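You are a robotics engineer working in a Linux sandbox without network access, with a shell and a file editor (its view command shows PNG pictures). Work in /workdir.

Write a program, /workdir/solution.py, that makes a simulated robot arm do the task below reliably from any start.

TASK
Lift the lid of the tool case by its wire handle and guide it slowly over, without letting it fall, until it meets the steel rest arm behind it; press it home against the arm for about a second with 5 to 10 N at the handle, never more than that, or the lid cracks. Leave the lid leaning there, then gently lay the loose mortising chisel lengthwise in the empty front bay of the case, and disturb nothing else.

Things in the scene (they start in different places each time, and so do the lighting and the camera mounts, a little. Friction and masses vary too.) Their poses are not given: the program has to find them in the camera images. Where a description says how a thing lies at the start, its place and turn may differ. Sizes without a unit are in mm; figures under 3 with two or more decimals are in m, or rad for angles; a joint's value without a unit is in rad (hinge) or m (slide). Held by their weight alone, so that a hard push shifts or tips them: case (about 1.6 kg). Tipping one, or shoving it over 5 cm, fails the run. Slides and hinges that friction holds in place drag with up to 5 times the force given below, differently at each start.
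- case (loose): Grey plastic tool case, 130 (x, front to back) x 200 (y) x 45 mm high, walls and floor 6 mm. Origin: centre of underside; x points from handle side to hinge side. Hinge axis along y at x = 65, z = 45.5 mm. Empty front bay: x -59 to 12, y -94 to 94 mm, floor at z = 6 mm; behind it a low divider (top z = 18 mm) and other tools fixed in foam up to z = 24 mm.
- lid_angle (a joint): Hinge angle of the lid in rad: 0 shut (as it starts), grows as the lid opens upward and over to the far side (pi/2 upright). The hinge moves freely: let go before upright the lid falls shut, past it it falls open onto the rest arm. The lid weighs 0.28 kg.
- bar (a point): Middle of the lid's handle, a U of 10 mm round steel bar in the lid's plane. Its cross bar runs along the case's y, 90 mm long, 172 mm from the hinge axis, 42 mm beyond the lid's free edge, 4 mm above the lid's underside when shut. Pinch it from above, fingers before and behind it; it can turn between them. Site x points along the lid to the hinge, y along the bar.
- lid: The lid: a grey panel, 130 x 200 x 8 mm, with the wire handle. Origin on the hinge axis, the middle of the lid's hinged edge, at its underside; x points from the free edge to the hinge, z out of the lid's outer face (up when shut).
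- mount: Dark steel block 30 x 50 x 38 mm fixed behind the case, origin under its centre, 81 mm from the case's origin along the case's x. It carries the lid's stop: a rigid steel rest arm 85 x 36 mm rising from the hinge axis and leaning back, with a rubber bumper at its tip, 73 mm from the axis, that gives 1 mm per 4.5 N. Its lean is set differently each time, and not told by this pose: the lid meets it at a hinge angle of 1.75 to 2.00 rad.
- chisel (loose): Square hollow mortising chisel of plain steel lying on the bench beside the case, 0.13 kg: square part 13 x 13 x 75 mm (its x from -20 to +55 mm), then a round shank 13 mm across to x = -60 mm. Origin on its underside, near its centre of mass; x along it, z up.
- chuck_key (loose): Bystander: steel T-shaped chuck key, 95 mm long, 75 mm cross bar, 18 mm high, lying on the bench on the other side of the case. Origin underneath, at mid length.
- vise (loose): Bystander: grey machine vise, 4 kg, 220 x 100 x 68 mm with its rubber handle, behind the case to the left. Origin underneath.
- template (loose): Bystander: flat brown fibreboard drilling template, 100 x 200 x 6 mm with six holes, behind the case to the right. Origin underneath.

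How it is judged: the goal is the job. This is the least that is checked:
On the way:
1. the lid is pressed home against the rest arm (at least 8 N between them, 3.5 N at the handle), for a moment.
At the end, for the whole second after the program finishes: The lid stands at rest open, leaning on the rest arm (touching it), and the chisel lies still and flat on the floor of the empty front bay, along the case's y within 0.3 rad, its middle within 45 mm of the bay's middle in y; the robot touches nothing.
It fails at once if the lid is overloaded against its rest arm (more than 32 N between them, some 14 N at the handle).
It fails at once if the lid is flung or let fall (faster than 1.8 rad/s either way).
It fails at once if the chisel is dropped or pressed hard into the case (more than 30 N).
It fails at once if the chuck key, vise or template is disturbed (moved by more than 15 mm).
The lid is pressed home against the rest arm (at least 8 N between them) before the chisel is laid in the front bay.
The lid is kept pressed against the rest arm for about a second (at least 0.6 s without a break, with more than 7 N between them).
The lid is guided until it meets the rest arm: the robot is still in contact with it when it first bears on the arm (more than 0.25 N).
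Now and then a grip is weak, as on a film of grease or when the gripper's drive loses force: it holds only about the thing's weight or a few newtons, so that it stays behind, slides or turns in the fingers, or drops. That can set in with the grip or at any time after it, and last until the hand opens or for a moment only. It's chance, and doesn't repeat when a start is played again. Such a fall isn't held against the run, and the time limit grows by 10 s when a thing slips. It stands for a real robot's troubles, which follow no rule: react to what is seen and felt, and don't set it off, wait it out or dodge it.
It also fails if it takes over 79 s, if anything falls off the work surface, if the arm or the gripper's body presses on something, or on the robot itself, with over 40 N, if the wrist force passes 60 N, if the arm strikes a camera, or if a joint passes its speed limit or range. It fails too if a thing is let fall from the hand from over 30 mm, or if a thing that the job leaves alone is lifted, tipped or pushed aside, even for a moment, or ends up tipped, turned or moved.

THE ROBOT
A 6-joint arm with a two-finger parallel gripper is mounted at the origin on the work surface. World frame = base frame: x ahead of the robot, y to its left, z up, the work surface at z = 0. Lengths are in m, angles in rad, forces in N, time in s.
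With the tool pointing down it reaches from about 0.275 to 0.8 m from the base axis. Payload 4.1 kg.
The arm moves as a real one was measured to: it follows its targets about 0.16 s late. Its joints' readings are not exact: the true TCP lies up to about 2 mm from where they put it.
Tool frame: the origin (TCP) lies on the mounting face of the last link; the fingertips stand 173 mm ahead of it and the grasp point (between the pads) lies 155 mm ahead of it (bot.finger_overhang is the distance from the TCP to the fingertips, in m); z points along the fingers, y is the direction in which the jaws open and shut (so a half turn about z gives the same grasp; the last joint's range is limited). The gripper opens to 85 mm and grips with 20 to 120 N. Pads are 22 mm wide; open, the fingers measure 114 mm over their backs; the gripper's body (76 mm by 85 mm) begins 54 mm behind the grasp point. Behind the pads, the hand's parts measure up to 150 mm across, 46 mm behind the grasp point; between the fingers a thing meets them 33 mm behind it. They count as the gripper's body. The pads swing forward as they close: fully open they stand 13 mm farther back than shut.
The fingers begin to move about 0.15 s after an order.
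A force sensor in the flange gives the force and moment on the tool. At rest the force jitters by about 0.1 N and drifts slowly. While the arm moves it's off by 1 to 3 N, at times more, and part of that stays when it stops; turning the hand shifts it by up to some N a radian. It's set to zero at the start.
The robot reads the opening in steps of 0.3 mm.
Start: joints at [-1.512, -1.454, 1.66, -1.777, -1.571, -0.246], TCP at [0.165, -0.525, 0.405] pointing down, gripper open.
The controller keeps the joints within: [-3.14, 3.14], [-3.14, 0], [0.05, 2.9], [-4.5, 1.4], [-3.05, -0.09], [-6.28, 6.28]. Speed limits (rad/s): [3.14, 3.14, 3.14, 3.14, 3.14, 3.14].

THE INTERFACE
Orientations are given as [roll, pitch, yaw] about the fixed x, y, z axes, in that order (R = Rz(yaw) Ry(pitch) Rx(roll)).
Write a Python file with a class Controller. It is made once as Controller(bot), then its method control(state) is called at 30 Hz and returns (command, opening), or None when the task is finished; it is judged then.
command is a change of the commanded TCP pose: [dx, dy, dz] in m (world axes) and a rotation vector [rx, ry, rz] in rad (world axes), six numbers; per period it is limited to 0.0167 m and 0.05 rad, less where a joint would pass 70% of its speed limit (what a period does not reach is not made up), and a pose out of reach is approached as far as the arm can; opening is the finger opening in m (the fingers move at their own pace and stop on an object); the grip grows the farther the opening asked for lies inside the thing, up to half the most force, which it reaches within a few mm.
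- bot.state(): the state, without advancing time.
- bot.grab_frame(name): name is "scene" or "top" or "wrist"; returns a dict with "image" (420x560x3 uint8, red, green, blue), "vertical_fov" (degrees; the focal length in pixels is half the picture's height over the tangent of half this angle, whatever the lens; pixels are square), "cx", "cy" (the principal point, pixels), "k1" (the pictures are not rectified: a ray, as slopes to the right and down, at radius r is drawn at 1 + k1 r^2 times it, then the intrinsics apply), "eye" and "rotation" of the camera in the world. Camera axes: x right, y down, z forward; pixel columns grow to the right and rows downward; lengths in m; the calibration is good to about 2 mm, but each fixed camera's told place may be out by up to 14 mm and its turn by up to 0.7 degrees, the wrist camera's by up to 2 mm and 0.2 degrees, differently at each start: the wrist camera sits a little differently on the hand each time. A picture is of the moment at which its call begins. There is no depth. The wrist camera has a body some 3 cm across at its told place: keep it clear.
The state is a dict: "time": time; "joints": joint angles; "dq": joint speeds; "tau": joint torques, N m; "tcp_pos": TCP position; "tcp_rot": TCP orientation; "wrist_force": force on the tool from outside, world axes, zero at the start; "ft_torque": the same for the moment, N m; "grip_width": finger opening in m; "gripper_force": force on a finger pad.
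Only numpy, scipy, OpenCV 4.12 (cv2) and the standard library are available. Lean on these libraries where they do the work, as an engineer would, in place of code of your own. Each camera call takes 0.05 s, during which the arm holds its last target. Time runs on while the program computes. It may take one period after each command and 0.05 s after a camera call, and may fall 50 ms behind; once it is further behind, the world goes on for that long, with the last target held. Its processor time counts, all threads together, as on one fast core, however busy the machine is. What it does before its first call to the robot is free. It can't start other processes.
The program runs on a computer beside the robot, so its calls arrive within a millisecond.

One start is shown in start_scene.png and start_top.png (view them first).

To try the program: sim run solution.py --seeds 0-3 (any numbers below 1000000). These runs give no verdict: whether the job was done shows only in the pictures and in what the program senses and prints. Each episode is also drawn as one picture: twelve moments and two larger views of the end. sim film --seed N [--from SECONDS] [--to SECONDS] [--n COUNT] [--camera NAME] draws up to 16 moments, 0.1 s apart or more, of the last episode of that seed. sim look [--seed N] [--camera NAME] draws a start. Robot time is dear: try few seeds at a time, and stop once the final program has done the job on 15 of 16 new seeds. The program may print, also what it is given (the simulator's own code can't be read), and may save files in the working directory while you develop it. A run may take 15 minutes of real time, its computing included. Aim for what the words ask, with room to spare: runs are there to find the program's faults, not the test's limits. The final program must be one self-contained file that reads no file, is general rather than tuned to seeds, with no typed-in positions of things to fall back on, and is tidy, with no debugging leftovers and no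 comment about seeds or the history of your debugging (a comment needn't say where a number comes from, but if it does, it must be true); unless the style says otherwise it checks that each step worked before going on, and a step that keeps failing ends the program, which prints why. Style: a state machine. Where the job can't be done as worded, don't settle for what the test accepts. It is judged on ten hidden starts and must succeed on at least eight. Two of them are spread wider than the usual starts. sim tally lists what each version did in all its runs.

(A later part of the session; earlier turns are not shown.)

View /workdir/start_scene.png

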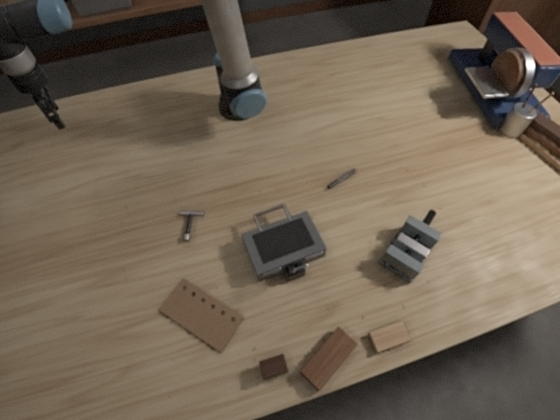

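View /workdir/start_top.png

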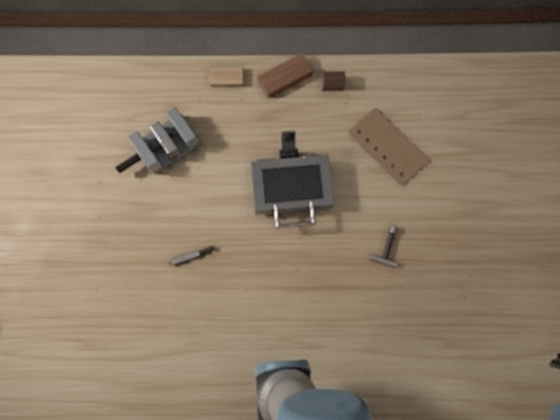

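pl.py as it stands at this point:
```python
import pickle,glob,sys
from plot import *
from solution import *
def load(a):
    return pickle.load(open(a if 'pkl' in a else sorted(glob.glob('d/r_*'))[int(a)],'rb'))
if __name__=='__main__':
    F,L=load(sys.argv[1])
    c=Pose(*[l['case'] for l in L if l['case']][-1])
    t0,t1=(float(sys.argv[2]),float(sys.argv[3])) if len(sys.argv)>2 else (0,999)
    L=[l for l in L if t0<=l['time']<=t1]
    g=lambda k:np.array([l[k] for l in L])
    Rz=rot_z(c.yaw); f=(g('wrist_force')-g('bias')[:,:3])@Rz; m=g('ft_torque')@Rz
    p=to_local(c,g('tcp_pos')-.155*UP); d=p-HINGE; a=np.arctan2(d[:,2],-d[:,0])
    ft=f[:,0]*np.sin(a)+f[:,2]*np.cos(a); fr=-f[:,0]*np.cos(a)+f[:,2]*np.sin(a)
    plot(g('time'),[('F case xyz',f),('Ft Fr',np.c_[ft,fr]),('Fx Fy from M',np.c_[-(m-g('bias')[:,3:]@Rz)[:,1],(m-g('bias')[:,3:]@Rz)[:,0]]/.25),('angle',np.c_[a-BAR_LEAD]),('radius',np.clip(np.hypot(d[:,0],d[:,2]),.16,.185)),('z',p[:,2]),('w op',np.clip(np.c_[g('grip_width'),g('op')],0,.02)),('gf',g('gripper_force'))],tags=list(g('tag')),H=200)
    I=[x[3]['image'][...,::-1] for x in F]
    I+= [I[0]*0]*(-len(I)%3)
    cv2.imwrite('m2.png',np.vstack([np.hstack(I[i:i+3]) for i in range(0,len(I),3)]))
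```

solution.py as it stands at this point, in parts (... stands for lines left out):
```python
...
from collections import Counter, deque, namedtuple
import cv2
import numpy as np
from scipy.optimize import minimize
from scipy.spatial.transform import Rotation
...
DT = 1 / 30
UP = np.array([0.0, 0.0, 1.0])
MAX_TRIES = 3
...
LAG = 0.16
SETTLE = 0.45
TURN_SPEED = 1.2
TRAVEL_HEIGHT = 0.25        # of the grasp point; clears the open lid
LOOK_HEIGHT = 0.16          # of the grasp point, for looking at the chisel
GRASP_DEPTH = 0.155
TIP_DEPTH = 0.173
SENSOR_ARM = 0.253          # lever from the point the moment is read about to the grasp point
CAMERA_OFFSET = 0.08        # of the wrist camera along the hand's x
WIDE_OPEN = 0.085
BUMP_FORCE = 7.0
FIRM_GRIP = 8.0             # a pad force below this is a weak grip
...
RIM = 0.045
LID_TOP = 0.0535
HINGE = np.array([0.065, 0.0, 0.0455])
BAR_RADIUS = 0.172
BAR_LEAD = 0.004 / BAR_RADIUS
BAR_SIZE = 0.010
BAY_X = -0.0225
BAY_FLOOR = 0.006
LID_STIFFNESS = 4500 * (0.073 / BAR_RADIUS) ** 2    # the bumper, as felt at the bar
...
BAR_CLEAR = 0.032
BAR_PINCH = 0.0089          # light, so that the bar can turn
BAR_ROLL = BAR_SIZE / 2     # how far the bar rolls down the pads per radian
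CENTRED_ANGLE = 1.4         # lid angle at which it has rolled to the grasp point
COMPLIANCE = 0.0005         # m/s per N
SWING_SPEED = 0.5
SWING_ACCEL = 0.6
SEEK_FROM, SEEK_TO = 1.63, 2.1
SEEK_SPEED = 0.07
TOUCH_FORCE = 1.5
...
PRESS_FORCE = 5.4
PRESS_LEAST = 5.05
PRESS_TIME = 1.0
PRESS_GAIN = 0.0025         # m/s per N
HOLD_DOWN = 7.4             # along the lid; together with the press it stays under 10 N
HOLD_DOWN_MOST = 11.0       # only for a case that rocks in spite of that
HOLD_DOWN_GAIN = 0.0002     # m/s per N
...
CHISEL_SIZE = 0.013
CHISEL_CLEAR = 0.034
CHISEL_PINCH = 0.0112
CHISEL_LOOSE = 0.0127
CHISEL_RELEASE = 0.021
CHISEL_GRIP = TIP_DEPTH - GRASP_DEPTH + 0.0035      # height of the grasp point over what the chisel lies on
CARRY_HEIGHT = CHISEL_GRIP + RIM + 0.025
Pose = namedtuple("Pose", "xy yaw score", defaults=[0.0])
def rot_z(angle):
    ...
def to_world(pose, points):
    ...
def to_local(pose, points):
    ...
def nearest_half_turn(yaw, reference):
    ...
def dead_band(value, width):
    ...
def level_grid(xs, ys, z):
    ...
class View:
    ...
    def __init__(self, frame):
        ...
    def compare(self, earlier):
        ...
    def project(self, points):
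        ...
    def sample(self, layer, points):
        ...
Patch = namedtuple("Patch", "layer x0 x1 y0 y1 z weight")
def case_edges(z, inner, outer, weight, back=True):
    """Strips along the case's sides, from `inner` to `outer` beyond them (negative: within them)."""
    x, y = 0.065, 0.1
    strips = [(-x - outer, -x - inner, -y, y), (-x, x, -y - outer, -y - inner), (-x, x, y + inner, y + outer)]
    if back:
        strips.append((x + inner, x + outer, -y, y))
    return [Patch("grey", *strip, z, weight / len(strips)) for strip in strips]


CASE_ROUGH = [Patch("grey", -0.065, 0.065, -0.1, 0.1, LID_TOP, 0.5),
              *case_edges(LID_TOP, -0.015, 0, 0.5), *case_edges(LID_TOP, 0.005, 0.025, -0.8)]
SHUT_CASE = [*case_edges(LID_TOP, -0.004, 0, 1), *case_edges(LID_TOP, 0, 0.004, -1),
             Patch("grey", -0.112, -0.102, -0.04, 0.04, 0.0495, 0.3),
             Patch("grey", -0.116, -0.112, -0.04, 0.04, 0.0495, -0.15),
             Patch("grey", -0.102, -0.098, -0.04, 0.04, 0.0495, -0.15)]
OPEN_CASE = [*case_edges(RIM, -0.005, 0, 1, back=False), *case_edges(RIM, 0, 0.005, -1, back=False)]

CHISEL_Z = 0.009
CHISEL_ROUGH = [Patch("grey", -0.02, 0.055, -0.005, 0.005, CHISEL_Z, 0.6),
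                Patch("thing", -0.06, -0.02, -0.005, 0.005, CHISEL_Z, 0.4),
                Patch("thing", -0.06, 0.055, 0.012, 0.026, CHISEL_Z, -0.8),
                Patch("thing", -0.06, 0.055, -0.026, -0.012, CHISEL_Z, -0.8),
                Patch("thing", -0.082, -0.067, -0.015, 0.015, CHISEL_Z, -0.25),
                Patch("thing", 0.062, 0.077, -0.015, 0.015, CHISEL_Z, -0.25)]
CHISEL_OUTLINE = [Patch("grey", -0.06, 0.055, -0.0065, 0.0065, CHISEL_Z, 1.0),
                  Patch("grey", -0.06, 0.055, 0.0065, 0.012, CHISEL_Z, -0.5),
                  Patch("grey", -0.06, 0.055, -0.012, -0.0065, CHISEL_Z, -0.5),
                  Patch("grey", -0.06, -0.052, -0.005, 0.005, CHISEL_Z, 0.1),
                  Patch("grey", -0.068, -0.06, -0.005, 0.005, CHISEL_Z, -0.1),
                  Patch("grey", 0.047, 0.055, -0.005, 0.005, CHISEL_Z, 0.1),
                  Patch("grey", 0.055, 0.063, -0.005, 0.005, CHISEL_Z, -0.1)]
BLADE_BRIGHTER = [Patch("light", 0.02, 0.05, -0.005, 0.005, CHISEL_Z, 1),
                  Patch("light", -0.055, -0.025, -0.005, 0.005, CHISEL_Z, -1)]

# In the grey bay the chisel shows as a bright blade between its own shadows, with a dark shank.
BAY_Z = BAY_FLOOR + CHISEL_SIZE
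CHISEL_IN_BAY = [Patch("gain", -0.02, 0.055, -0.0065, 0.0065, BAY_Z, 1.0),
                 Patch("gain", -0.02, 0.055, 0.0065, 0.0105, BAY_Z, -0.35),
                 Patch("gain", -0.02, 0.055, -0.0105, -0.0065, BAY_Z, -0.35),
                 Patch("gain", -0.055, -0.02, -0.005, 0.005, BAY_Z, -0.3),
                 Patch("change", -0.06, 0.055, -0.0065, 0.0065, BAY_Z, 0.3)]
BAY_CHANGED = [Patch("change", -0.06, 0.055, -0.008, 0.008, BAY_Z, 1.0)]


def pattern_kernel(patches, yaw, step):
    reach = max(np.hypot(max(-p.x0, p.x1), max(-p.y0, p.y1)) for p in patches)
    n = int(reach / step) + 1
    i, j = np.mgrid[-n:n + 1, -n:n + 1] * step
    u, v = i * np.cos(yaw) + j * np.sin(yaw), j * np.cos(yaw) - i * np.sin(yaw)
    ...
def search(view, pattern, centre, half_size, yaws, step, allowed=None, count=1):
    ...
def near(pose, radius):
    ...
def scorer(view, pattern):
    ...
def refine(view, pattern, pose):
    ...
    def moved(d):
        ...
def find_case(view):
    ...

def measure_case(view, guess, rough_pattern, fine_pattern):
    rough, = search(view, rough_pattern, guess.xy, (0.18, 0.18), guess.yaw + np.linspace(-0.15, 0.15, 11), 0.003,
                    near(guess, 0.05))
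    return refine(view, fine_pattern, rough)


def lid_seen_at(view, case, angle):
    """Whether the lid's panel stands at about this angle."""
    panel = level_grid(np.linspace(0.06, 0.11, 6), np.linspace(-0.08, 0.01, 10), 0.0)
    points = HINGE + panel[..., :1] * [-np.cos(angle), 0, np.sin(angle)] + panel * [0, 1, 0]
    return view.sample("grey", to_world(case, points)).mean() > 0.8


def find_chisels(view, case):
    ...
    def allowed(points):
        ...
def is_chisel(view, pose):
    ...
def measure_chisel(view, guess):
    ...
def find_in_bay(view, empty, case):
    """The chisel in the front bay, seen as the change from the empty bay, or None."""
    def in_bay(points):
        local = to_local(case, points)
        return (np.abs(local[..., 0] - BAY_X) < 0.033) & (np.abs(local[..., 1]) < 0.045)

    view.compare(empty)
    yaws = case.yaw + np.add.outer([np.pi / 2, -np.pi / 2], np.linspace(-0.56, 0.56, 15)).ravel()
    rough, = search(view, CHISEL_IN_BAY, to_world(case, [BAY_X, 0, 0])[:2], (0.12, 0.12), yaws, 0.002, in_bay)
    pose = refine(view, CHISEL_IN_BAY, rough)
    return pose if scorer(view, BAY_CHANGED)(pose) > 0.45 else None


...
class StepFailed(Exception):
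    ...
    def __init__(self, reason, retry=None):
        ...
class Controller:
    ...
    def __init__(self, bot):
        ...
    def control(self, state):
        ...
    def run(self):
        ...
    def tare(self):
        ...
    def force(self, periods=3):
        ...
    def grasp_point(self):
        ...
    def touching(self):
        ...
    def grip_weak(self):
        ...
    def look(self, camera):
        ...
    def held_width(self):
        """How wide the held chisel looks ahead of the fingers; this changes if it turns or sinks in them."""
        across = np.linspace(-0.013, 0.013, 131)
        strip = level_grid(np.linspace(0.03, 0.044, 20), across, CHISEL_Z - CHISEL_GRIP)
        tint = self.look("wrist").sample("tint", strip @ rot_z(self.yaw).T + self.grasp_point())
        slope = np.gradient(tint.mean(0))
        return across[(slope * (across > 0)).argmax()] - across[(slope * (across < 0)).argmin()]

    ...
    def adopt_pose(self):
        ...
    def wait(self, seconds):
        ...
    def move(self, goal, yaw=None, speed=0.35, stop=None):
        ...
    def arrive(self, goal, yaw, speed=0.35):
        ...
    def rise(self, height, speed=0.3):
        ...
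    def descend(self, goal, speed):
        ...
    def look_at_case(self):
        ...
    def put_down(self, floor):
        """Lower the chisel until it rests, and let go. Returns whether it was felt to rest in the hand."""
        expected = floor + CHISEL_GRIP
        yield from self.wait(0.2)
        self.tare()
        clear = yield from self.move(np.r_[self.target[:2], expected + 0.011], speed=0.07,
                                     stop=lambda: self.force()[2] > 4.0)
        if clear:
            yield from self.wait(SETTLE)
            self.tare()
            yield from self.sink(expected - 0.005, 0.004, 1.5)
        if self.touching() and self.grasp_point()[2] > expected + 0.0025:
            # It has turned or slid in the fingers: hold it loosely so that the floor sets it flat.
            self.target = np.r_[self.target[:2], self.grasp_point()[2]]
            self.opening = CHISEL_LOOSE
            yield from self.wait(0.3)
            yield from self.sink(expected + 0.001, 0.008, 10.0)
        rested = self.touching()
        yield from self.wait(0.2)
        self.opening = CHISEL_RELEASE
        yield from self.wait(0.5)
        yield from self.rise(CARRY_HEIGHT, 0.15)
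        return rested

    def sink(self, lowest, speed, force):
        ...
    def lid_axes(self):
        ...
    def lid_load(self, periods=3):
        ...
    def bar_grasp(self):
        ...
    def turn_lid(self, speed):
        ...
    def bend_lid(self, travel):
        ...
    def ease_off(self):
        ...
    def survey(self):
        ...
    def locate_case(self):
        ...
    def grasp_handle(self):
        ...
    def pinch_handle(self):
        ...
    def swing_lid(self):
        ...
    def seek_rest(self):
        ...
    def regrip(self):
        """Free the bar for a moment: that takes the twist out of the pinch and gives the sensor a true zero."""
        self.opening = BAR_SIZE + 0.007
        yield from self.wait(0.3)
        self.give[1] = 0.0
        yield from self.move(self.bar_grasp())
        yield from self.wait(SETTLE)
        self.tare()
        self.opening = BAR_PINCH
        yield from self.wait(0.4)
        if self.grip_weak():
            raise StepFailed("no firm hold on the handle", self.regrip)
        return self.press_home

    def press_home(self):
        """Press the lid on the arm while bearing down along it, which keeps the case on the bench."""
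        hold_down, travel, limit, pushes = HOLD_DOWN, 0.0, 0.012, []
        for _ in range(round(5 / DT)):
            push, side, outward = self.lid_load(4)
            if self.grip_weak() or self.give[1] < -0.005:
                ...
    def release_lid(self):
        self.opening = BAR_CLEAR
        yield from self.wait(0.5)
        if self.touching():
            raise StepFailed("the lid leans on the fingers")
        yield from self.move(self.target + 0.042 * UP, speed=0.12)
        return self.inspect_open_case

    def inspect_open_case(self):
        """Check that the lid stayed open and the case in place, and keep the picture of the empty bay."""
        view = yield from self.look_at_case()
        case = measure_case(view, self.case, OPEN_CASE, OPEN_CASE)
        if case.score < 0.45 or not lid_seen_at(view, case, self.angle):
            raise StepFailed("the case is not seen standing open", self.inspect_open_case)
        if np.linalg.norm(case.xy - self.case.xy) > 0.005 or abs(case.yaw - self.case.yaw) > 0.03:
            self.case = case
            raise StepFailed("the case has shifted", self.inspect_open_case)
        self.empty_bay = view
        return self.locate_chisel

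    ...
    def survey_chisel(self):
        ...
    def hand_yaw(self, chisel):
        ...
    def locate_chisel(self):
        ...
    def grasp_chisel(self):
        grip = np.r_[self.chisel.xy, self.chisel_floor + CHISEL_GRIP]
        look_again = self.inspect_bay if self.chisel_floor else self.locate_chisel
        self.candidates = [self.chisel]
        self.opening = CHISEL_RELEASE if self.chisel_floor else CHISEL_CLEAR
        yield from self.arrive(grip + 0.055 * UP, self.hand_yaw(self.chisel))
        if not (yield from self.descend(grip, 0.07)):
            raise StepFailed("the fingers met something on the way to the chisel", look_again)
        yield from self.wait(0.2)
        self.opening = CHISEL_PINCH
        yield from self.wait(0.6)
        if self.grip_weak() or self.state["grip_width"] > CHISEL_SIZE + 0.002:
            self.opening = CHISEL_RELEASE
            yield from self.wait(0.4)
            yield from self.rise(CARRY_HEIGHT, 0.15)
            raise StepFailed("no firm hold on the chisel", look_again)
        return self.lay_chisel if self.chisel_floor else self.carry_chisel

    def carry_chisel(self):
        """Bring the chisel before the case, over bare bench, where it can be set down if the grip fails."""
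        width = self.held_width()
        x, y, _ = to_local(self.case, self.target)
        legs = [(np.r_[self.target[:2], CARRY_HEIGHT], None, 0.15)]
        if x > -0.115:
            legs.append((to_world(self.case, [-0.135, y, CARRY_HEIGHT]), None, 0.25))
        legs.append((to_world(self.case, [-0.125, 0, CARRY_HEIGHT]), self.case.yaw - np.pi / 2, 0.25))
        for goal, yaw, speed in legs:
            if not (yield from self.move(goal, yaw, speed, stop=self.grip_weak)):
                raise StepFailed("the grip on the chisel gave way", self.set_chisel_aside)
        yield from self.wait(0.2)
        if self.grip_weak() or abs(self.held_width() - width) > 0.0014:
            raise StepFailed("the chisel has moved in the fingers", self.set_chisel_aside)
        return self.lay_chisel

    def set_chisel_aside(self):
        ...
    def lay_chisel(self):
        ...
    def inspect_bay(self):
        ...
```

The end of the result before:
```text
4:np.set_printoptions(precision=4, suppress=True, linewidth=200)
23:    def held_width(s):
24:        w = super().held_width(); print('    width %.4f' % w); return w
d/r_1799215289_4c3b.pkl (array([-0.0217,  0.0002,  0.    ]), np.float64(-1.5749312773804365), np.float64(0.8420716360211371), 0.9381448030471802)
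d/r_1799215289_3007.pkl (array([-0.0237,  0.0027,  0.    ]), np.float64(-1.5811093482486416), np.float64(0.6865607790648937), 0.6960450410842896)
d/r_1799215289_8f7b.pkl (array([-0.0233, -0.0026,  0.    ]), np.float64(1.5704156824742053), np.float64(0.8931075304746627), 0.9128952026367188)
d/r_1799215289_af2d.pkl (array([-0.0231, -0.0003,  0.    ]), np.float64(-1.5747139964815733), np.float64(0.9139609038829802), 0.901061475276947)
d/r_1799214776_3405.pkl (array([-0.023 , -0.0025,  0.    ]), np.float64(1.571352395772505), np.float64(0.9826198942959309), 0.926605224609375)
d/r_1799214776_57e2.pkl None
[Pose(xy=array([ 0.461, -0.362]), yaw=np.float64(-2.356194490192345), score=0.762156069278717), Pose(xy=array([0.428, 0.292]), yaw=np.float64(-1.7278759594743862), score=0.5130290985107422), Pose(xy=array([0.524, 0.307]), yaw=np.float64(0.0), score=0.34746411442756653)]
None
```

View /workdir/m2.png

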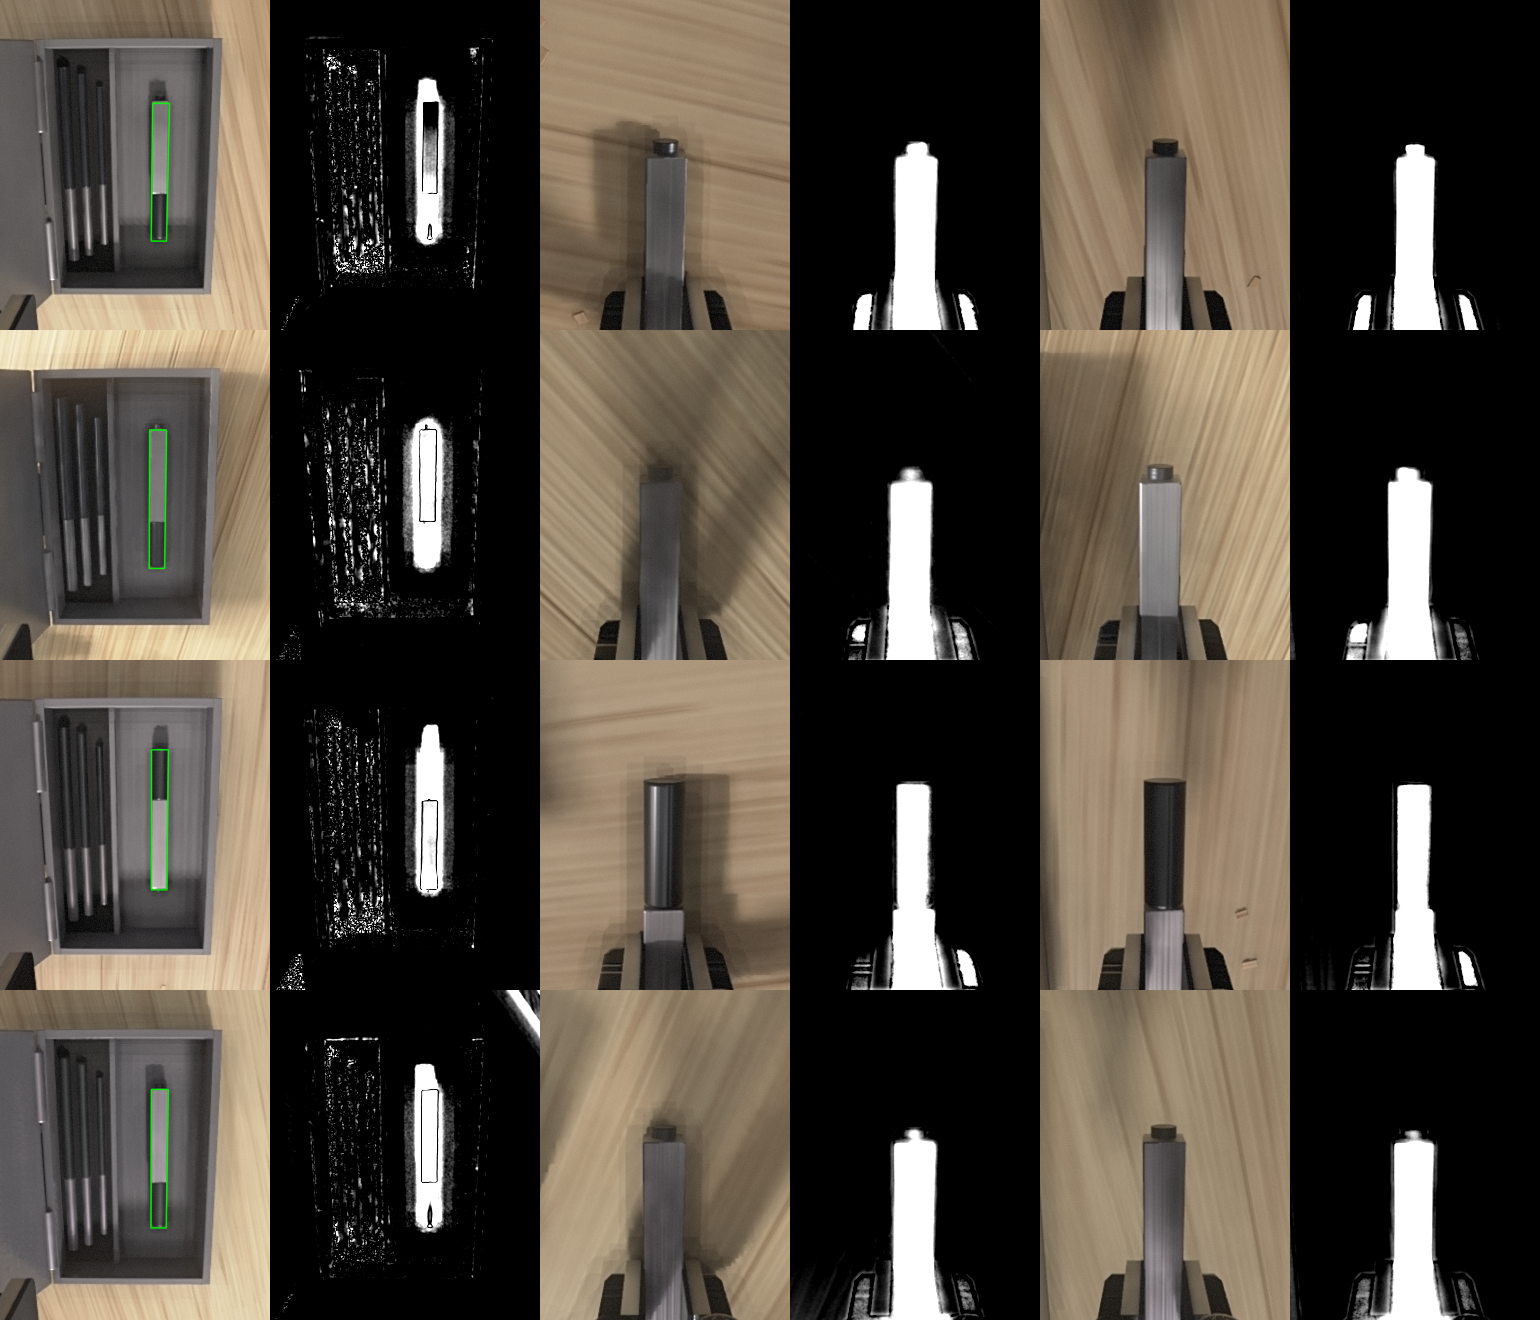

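```bash
cd /workdir; python3 - <<'E'
s=open('solution.py').read()
s=s.replace('''BAY_CHANGED = [Patch("change", -0.06, 0.055, -0.008, 0.008, BAY_Z, 1.0)]\n''','')
s=s.replace("scorer(view, BAY_CHANGED)(pose) > 0.45","pose.score > 0.25")
open('solution.py','w').write(s)
import solution as S
from pl import *
F,L=load('d/r_1799214776_57e2.pkl'); c=Pose(*L[-1]['case']); e=View([x for x in F if x[2]=='inspect_open_case'][-1][3]); v=View(F[-1][3])
r=S.refine; S.refine=lambda *a:(print(r(*a)),r(*a))[1]; S.find_in_bay(v,e,c)
E
cat > injA.py <<'E'

_B1 = Controller
class Controller(_B1):
    done=set(); t0={}
    def once(s,k):
        if k in s.done: return False
        s.done.add(k); return True
    def control(s,st):
        st=dict(st); s.t0.setdefault(s.name,st['time']); dt=st['time']-s.t0[s.name]
        if s.name=='swing_lid' and s.once('lid'): st['gripper_force']=0.
        if s.name=='press_home' and dt>1.2 and s.once('press'): st['gripper_force']=3.
        if s.name=='carry_chisel' and dt>1.6 and s.once('carry'): st['gripper_force']=3.
        return super().control(st)
E
cat > injB.py <<'E'

_B1 = Controller
_fb=find_in_bay; _n=[0]
def find_in_bay(*a):
    p=_fb(*a); _n[0]+=1
    return p._replace(yaw=p.yaw+.25) if _n[0]==1 else p
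class Controller(_B1):
    done=set()
    def once(s,k):
        if k in s.done: return False
        s.done.add(k); return True
    def control(s,st):
        if s.name=='inspect_open_case' and s.once('key'): s.candidates=s.candidates[1:2]
        return super().control(st)
E
cat solution.py injA.py devtail.py > devA.py; cat solution.py injB.py devtail.py > devB.py; sim run devA.py --seeds 8; sim run devB.py --seeds 9
```

```text
Pose(xy=array([0.59666129, 0.11213531]), yaw=np.float64(1.3199600502844278), score=np.float64(0.1140104345511645))
seed 8: ran (75.72 s, 0.7 s of it while the program computed)
  peaks (forces smoothed over 0.04 s; joint_speed as a share of its limit): {'wrist_N': 9.23, 'joint_speed': 0.51}
  printed:
    d/r_1799215470_25f7.pkl
        find_chisels [0.92, 0.53, 0.4]
        measure_case (array([0.5334, 0.0821]), 0.176, 0.9)
    8.3 s, swing_lid: the handle slipped from the fingers; going on with locate_case.
        measure_case (array([0.5334, 0.0821]), 0.176, 0.9)
    26.1 s, press_home: the press did not hold (it stood at 5.2 N); going on with regrip.
    Pressed with 5.4 N for 1.0 s, bearing down with 7.4 N.
        measure_case (array([0.5327, 0.0819]), 0.177, 0.84)
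        measure_chisel (array([0.4683, 0.2565]), 6.85, 0.99)
        width 0.0116
    40.0 s, carry_chisel: the grip on the chisel gave way; going on with set_chisel_aside.
        measure_chisel (array([0.3715, 0.2288]), 0.619, 0.99)
        width 0.0104
        width 0.0124
    53.2 s, carry_chisel: the chisel has moved in the fingers; going on with set_chisel_aside.
        measure_chisel (array([0.4104, 0.0607]), 1.751, 0.99)
        width 0.0116
        width 0.0124
        find_in_bay (array([0.5113, 0.0751]), 1.741, 0.97)
    Done: the lid leans on the rest arm and the chisel lies in the front bay.
seed 8 drawn, picture: /workdir/pics/film_17_8.png
1 run
seed 9: ran (28.77 s, 0.61 s of it while the program computed)
  peaks (forces smoothed over 0.04 s; joint_speed as a share of its limit): {'wrist_N': 9.28, 'joint_speed': 0.37}
  printed:
    d/r_1799215589_9b2f.pkl
        find_chisels [0.87, 0.39, 0.36]
        measure_case (array([0.5633, 0.0414]), 0.168, 0.81)
        measure_case (array([0.5631, 0.0414]), 0.17, 0.82)
    Pressed with 5.3 N for 1.0 s, bearing down with 7.1 N.
        measure_case (array([0.5625, 0.0412]), 0.171, 0.83)
    25.5 s, inspect_open_case: the case is not seen standing open; going on with inspect_open_case.
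        measure_case (array([0.5624, 0.0413]), 0.172, 0.83)
    26.5 s, inspect_open_case: the case is not seen standing open; going on with inspect_open_case.
        measure_case (array([0.5624, 0.0412]), 0.172, 0.83)
    Giving up in inspect_open_case: the case is not seen standing open.
seed 9 drawn, picture: /workdir/pics/film_18_9.png
1 run
```

```bash
cd /workdir; python3 - <<'E'
from pl import *
g=lambda a:cv2.cvtColor((np.clip(a,0,1)*255).astype(np.uint8),cv2.COLOR_GRAY2BGR)
F,L=load('d/r_1799215589_9b2f.pkl'); f=F[-1][3]; v=View(f)
r1=np.hstack([f['image'][...,::-1],g(v.layers['grey']),F[1][3]['image'][...,::-1]])
F,L=load('d/r_1799215470_25f7.pkl'); c=[x[3] for x in F if x[2]=='carry_chisel']
r2=np.hstack([z[:,154:434] for x in c[1:4] for z in (x['image'][...,::-1],g(View(x).layers['tint']/60))])
cv2.imwrite('m2.png',np.vstack([r1,r2]))
E
python3 pl.py d/r_1799215470_25f7.pkl 22 62; python3 - <<'E'
from pl import *
g=lambda a:cv2.cvtColor((np.clip(a,0,1)*255).astype(np.uint8),cv2.COLOR_GRAY2BGR)
F,L=load('d/r_1799215589_9b2f.pkl'); f=F[-1][3]; v=View(f)
r1=np.hstack([f['image'][...,::-1],g(v.layers['grey']),F[1][3]['image'][...,::-1]])
F,L=load('d/r_1799215470_25f7.pkl'); c=[x[3] for x in F if x[2]=='carry_chisel']
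r2=np.hstack([z[:,154:434] for x in c[1:4] for z in (x['image'][...,::-1],g(View(x).layers['tint']/60))])
cv2.imwrite('m2.png',np.vstack([r1,r2]))
E
```

View /workdir/m2.png

View /workdir/m.png

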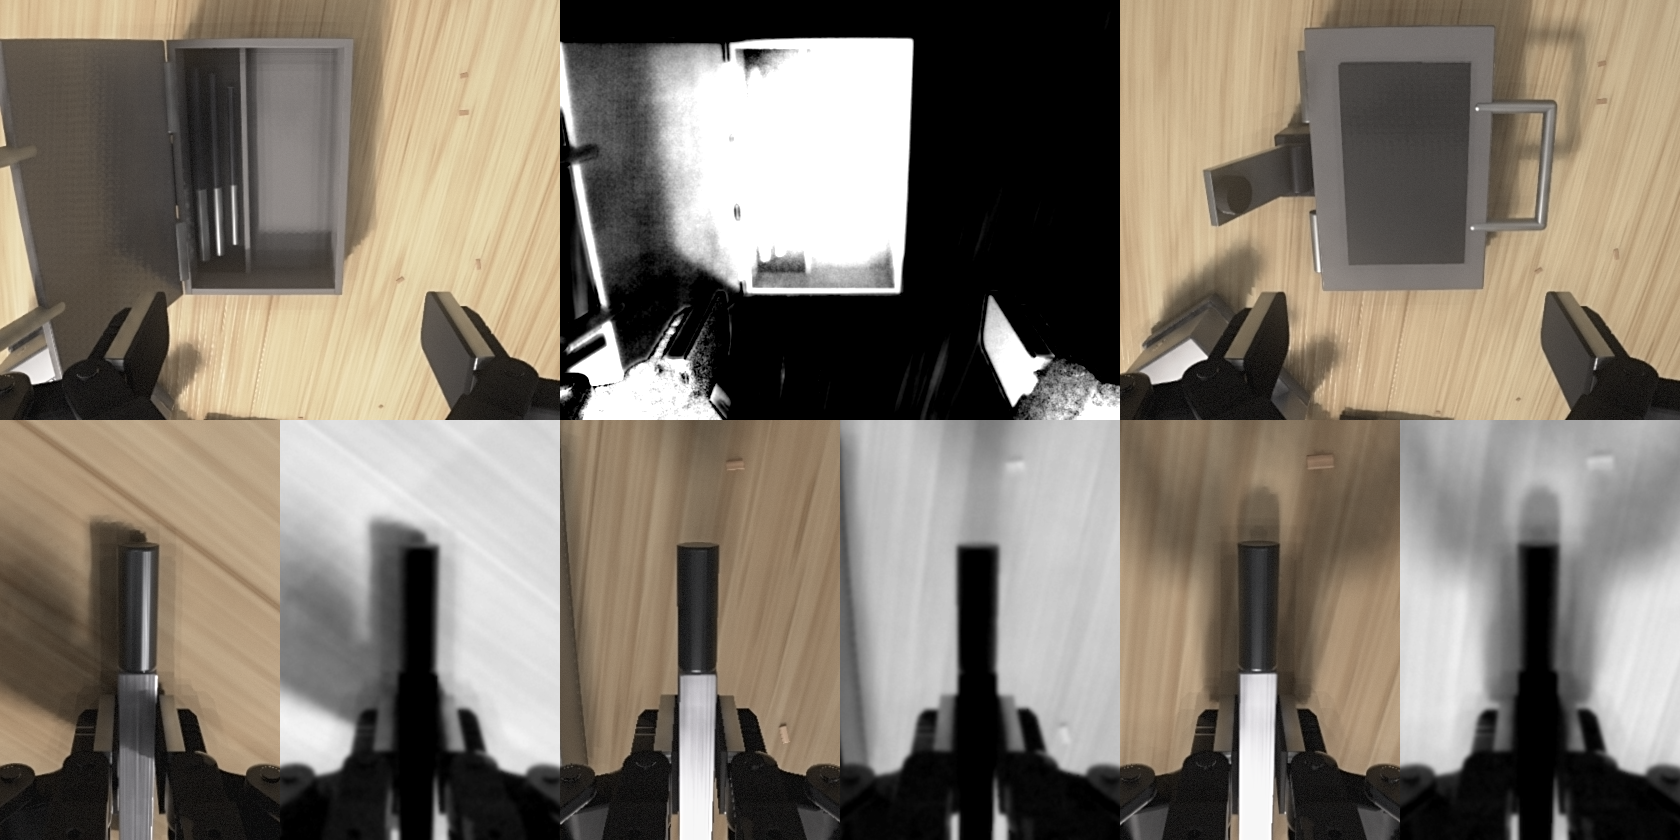

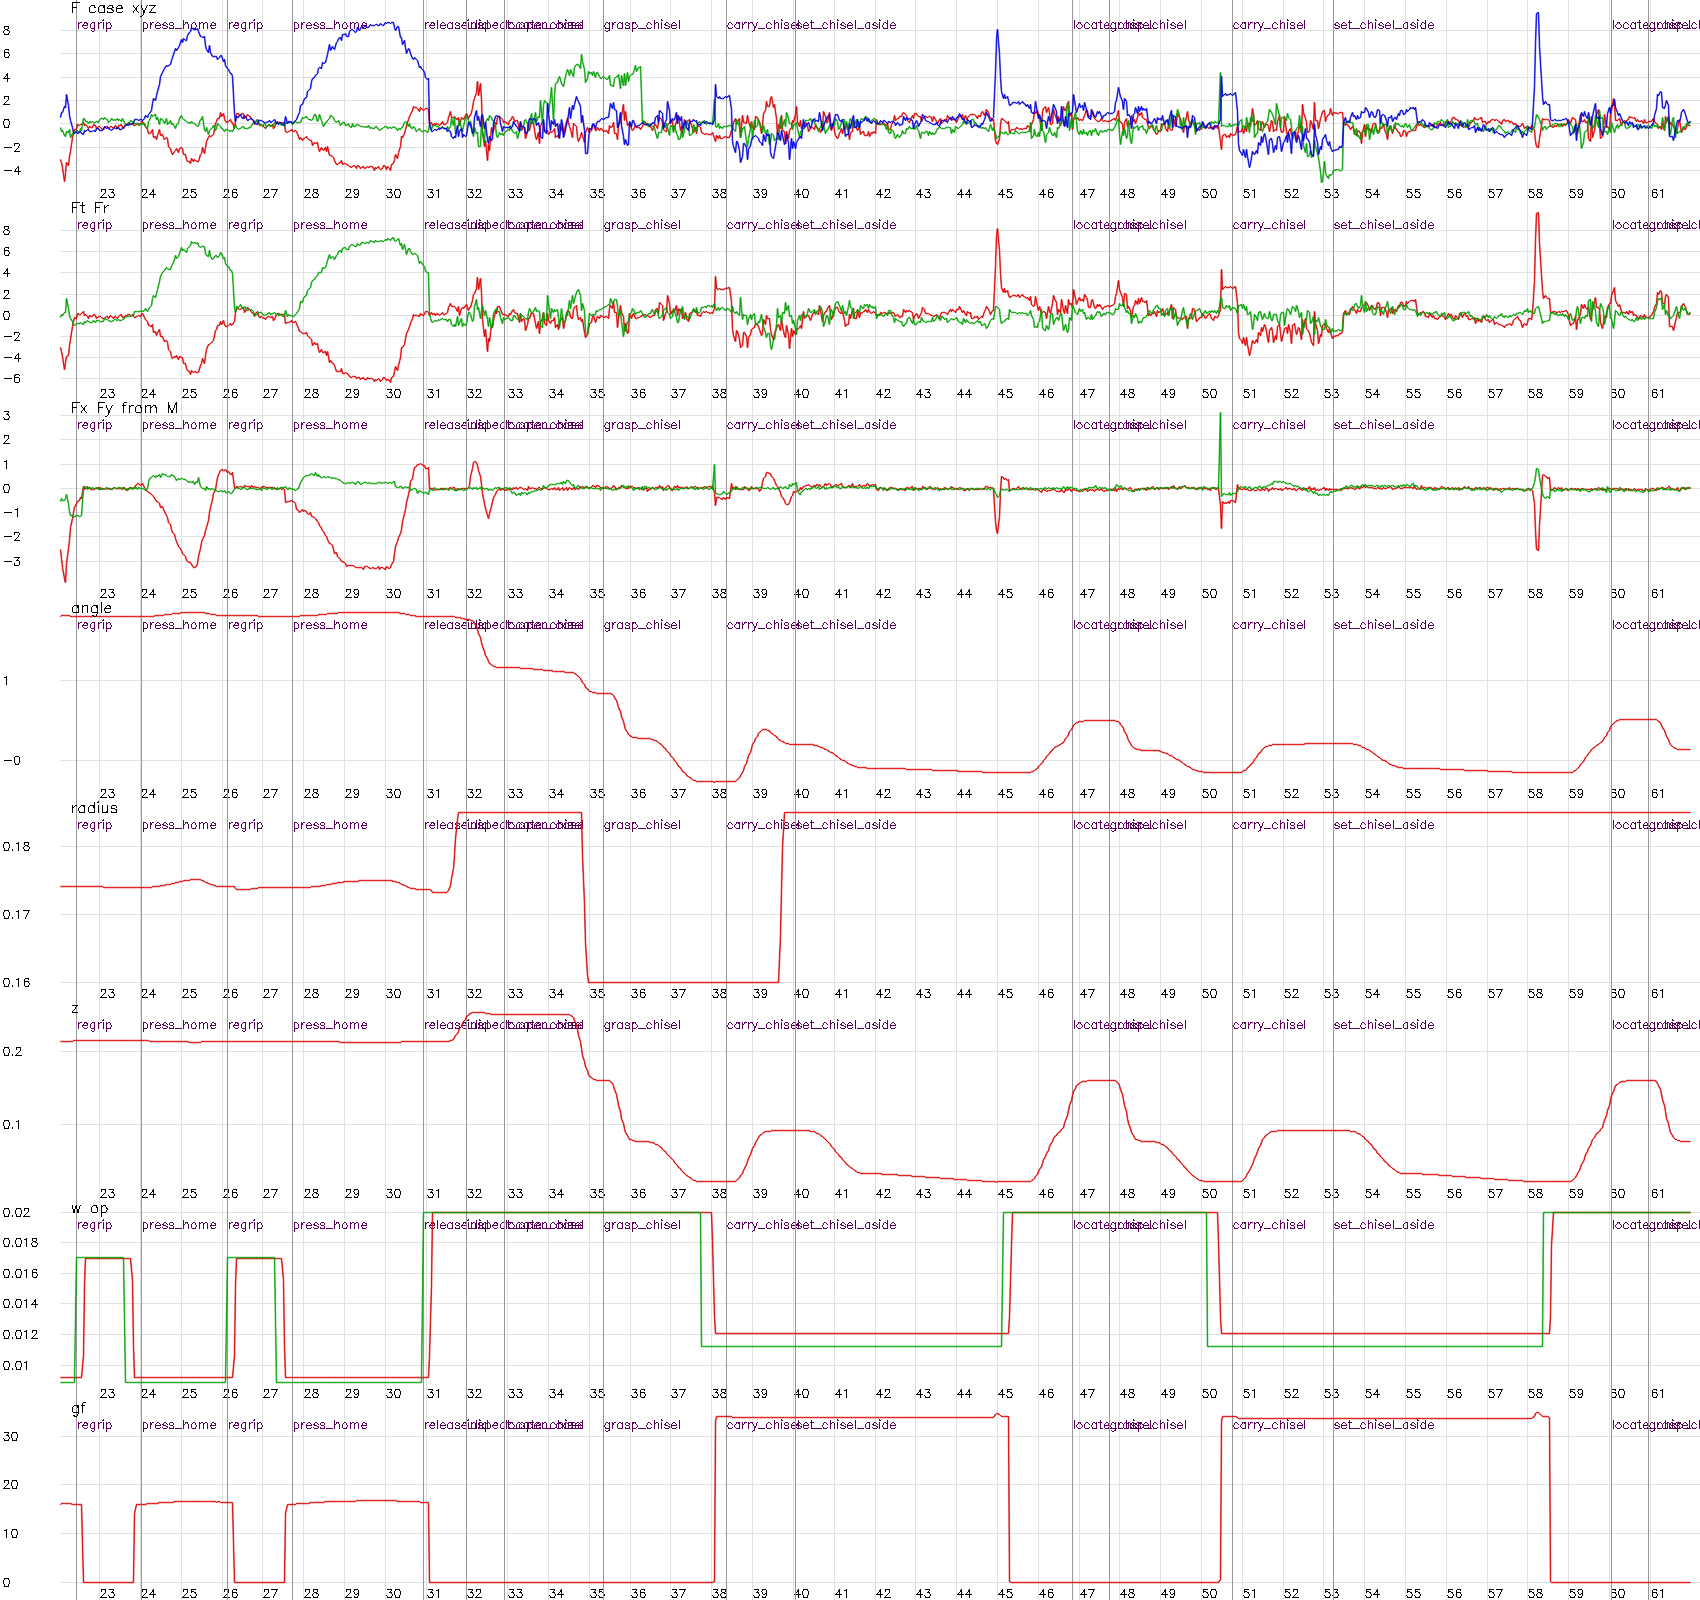

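```bash
cd /workdir; python3 - <<'E'
s=open('solution.py').read()
def rep(a,b):
    global s
    assert s.count(a)==1,a
    s=s.replace(a,b)
rep('''SHUT_CASE = [*case_edges(LID_TOP, -0.004, 0, 1), *case_edges(LID_TOP, 0, 0.004, -1),
             Patch("grey", -0.112, -0.102, -0.04, 0.04, 0.0495, 0.3),
             Patch("grey", -0.116, -0.112, -0.04, 0.04, 0.0495, -0.15),
             Patch("grey", -0.102, -0.098, -0.04, 0.04, 0.0495, -0.15)]
''','''SHUT_BAR = [Patch("grey", -0.112, -0.102, -0.04, 0.04, 0.0495, 0.3),
            Patch("grey", -0.116, -0.112, -0.04, 0.04, 0.0495, -0.15),
            Patch("grey", -0.102, -0.098, -0.04, 0.04, 0.0495, -0.15)]
SHUT_CASE = [*case_edges(LID_TOP, -0.004, 0, 1), *case_edges(LID_TOP, 0, 0.004, -1), *SHUT_BAR]
''')
rep('''def lid_seen_at(view, case, angle):
    """Whether the lid's panel stands at about this angle."""
''','''def lid_open(view, case, angle):
    """The lid can rest only shut or open: it is open if its panel stands at the angle or its handle has gone."""
''')
rep('''view.sample("grey", to_world(case, points)).mean() > 0.8''','''view.sample("thing", to_world(case, points)).mean() > 0.8 or scorer(view, SHUT_BAR)(case) < 0.05''')
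s=s.replace("lid_seen_at(","lid_open(")
rep("        width = self.held_width()\n","")
rep("abs(self.held_width() - width) > 0.0014","abs(self.held_width() / CHISEL_SIZE - 1) > 0.12")
rep("this changes if it turns or sinks in them","its true size unless it has turned in them")
rep("stop=lambda: self.force()[2] > 4.0)","stop=lambda: self.force()[2] > 4.0 or not self.touching())")
open('solution.py','w').write(s)
E
python3 - <<'E'
from pl import *
import glob
for f in sorted(glob.glob('d/r_17992152*')+glob.glob('d/r_17992154*')+glob.glob('d/r_17992155*')):
    F,L=load(f); c=Pose(*L[-1]['case']); a=L[-1]['angle']; o=[]
    for tag in ('locate_case','inspect_open_case'):
        v=View([x for x in F if x[2]==tag][-1][3]); o+=[lid_open(v,c,a),round(scorer(v,SHUT_BAR)(c),3)]
    print(f,o)
E
cat solution.py injB.py devtail.py > devB.py; sim run devB.py --seeds 9
```

```text
d/r_1799215289_3007.pkl [False, 0.207, np.True_, 0.0]
d/r_1799215289_4c3b.pkl [False, 0.228, np.True_, 0.0]
d/r_1799215289_8f7b.pkl [False, 0.209, np.True_, 0.0]
d/r_1799215289_af2d.pkl [False, 0.188, np.True_, -0.0]
d/r_1799215470_25f7.pkl [False, 0.244, np.True_, 0.0]
d/r_1799215589_9b2f.pkl [False, 0.188, np.True_, 0.0]
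seed 9: stopped at 50.65 s: the program stopped with an error, or used up its computing time (50.65 s, 0.8 s of it while the program computed)
  peaks (forces smoothed over 0.04 s; joint_speed as a share of its limit): {'wrist_N': 9.2, 'joint_speed': 0.64}
  printed:
    Traceback (most recent call last):
      File "/workdir/devB.py", line 831, in control
        try: r = super().control(st)
                 ~~~~~~~~~~~~~~~^^^^
      File "/workdir/devB.py", line 805, in control
        return super().control(st)
               ~~~~~~~~~~~~~~~^^^^
      File "/workdir/devB.py", line 353, in control
        next(self.machine)
        ~~~~^^^^^^^^^^^^^^
      File "/workdir/devB.py", line 368, in run
        step = yield from step()
               ^^^^^^^^^^^^^^^^^
      File "/workdir/devB.py", line 783, in inspect_bay
        chisel = find_in_bay(view, self.empty_bay, self.case)
      File "/workdir/devB.py", line 813, in g
        r = f(*a, **k)
      File "/workdir/devB.py", line 796, in find_in_bay
        p=_fb(*a); _n[0]+=1
                   ^^^^^^^^
    TypeError: can only concatenate str (not "int") to str
    d/r_1799215682_ff06.pkl
        find_chisels [0.87, 0.39, 0.36]
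        measure_case (array([0.5633, 0.0415]), 0.168, 0.81)
        measure_case (array([0.5631, 0.0413]), 0.17, 0.82)
    Pressed with 5.4 N for 1.0 s, bearing down with 7.0 N.
        measure_case (array([0.5625, 0.0412]), 0.172, 0.83)
        measure_chisel None
    27.5 s, locate_chisel: the chisel is not where it was looked for; going on with survey_chisel.
        find_chisels [0.87, 0.39, 0.36]
        measure_chisel (array([0.5251, 0.3315]), -3.145, 0.91)
        width 0.0126
seed 9 drawn, picture: /workdir/pics/film_19_9.png
1 run
```

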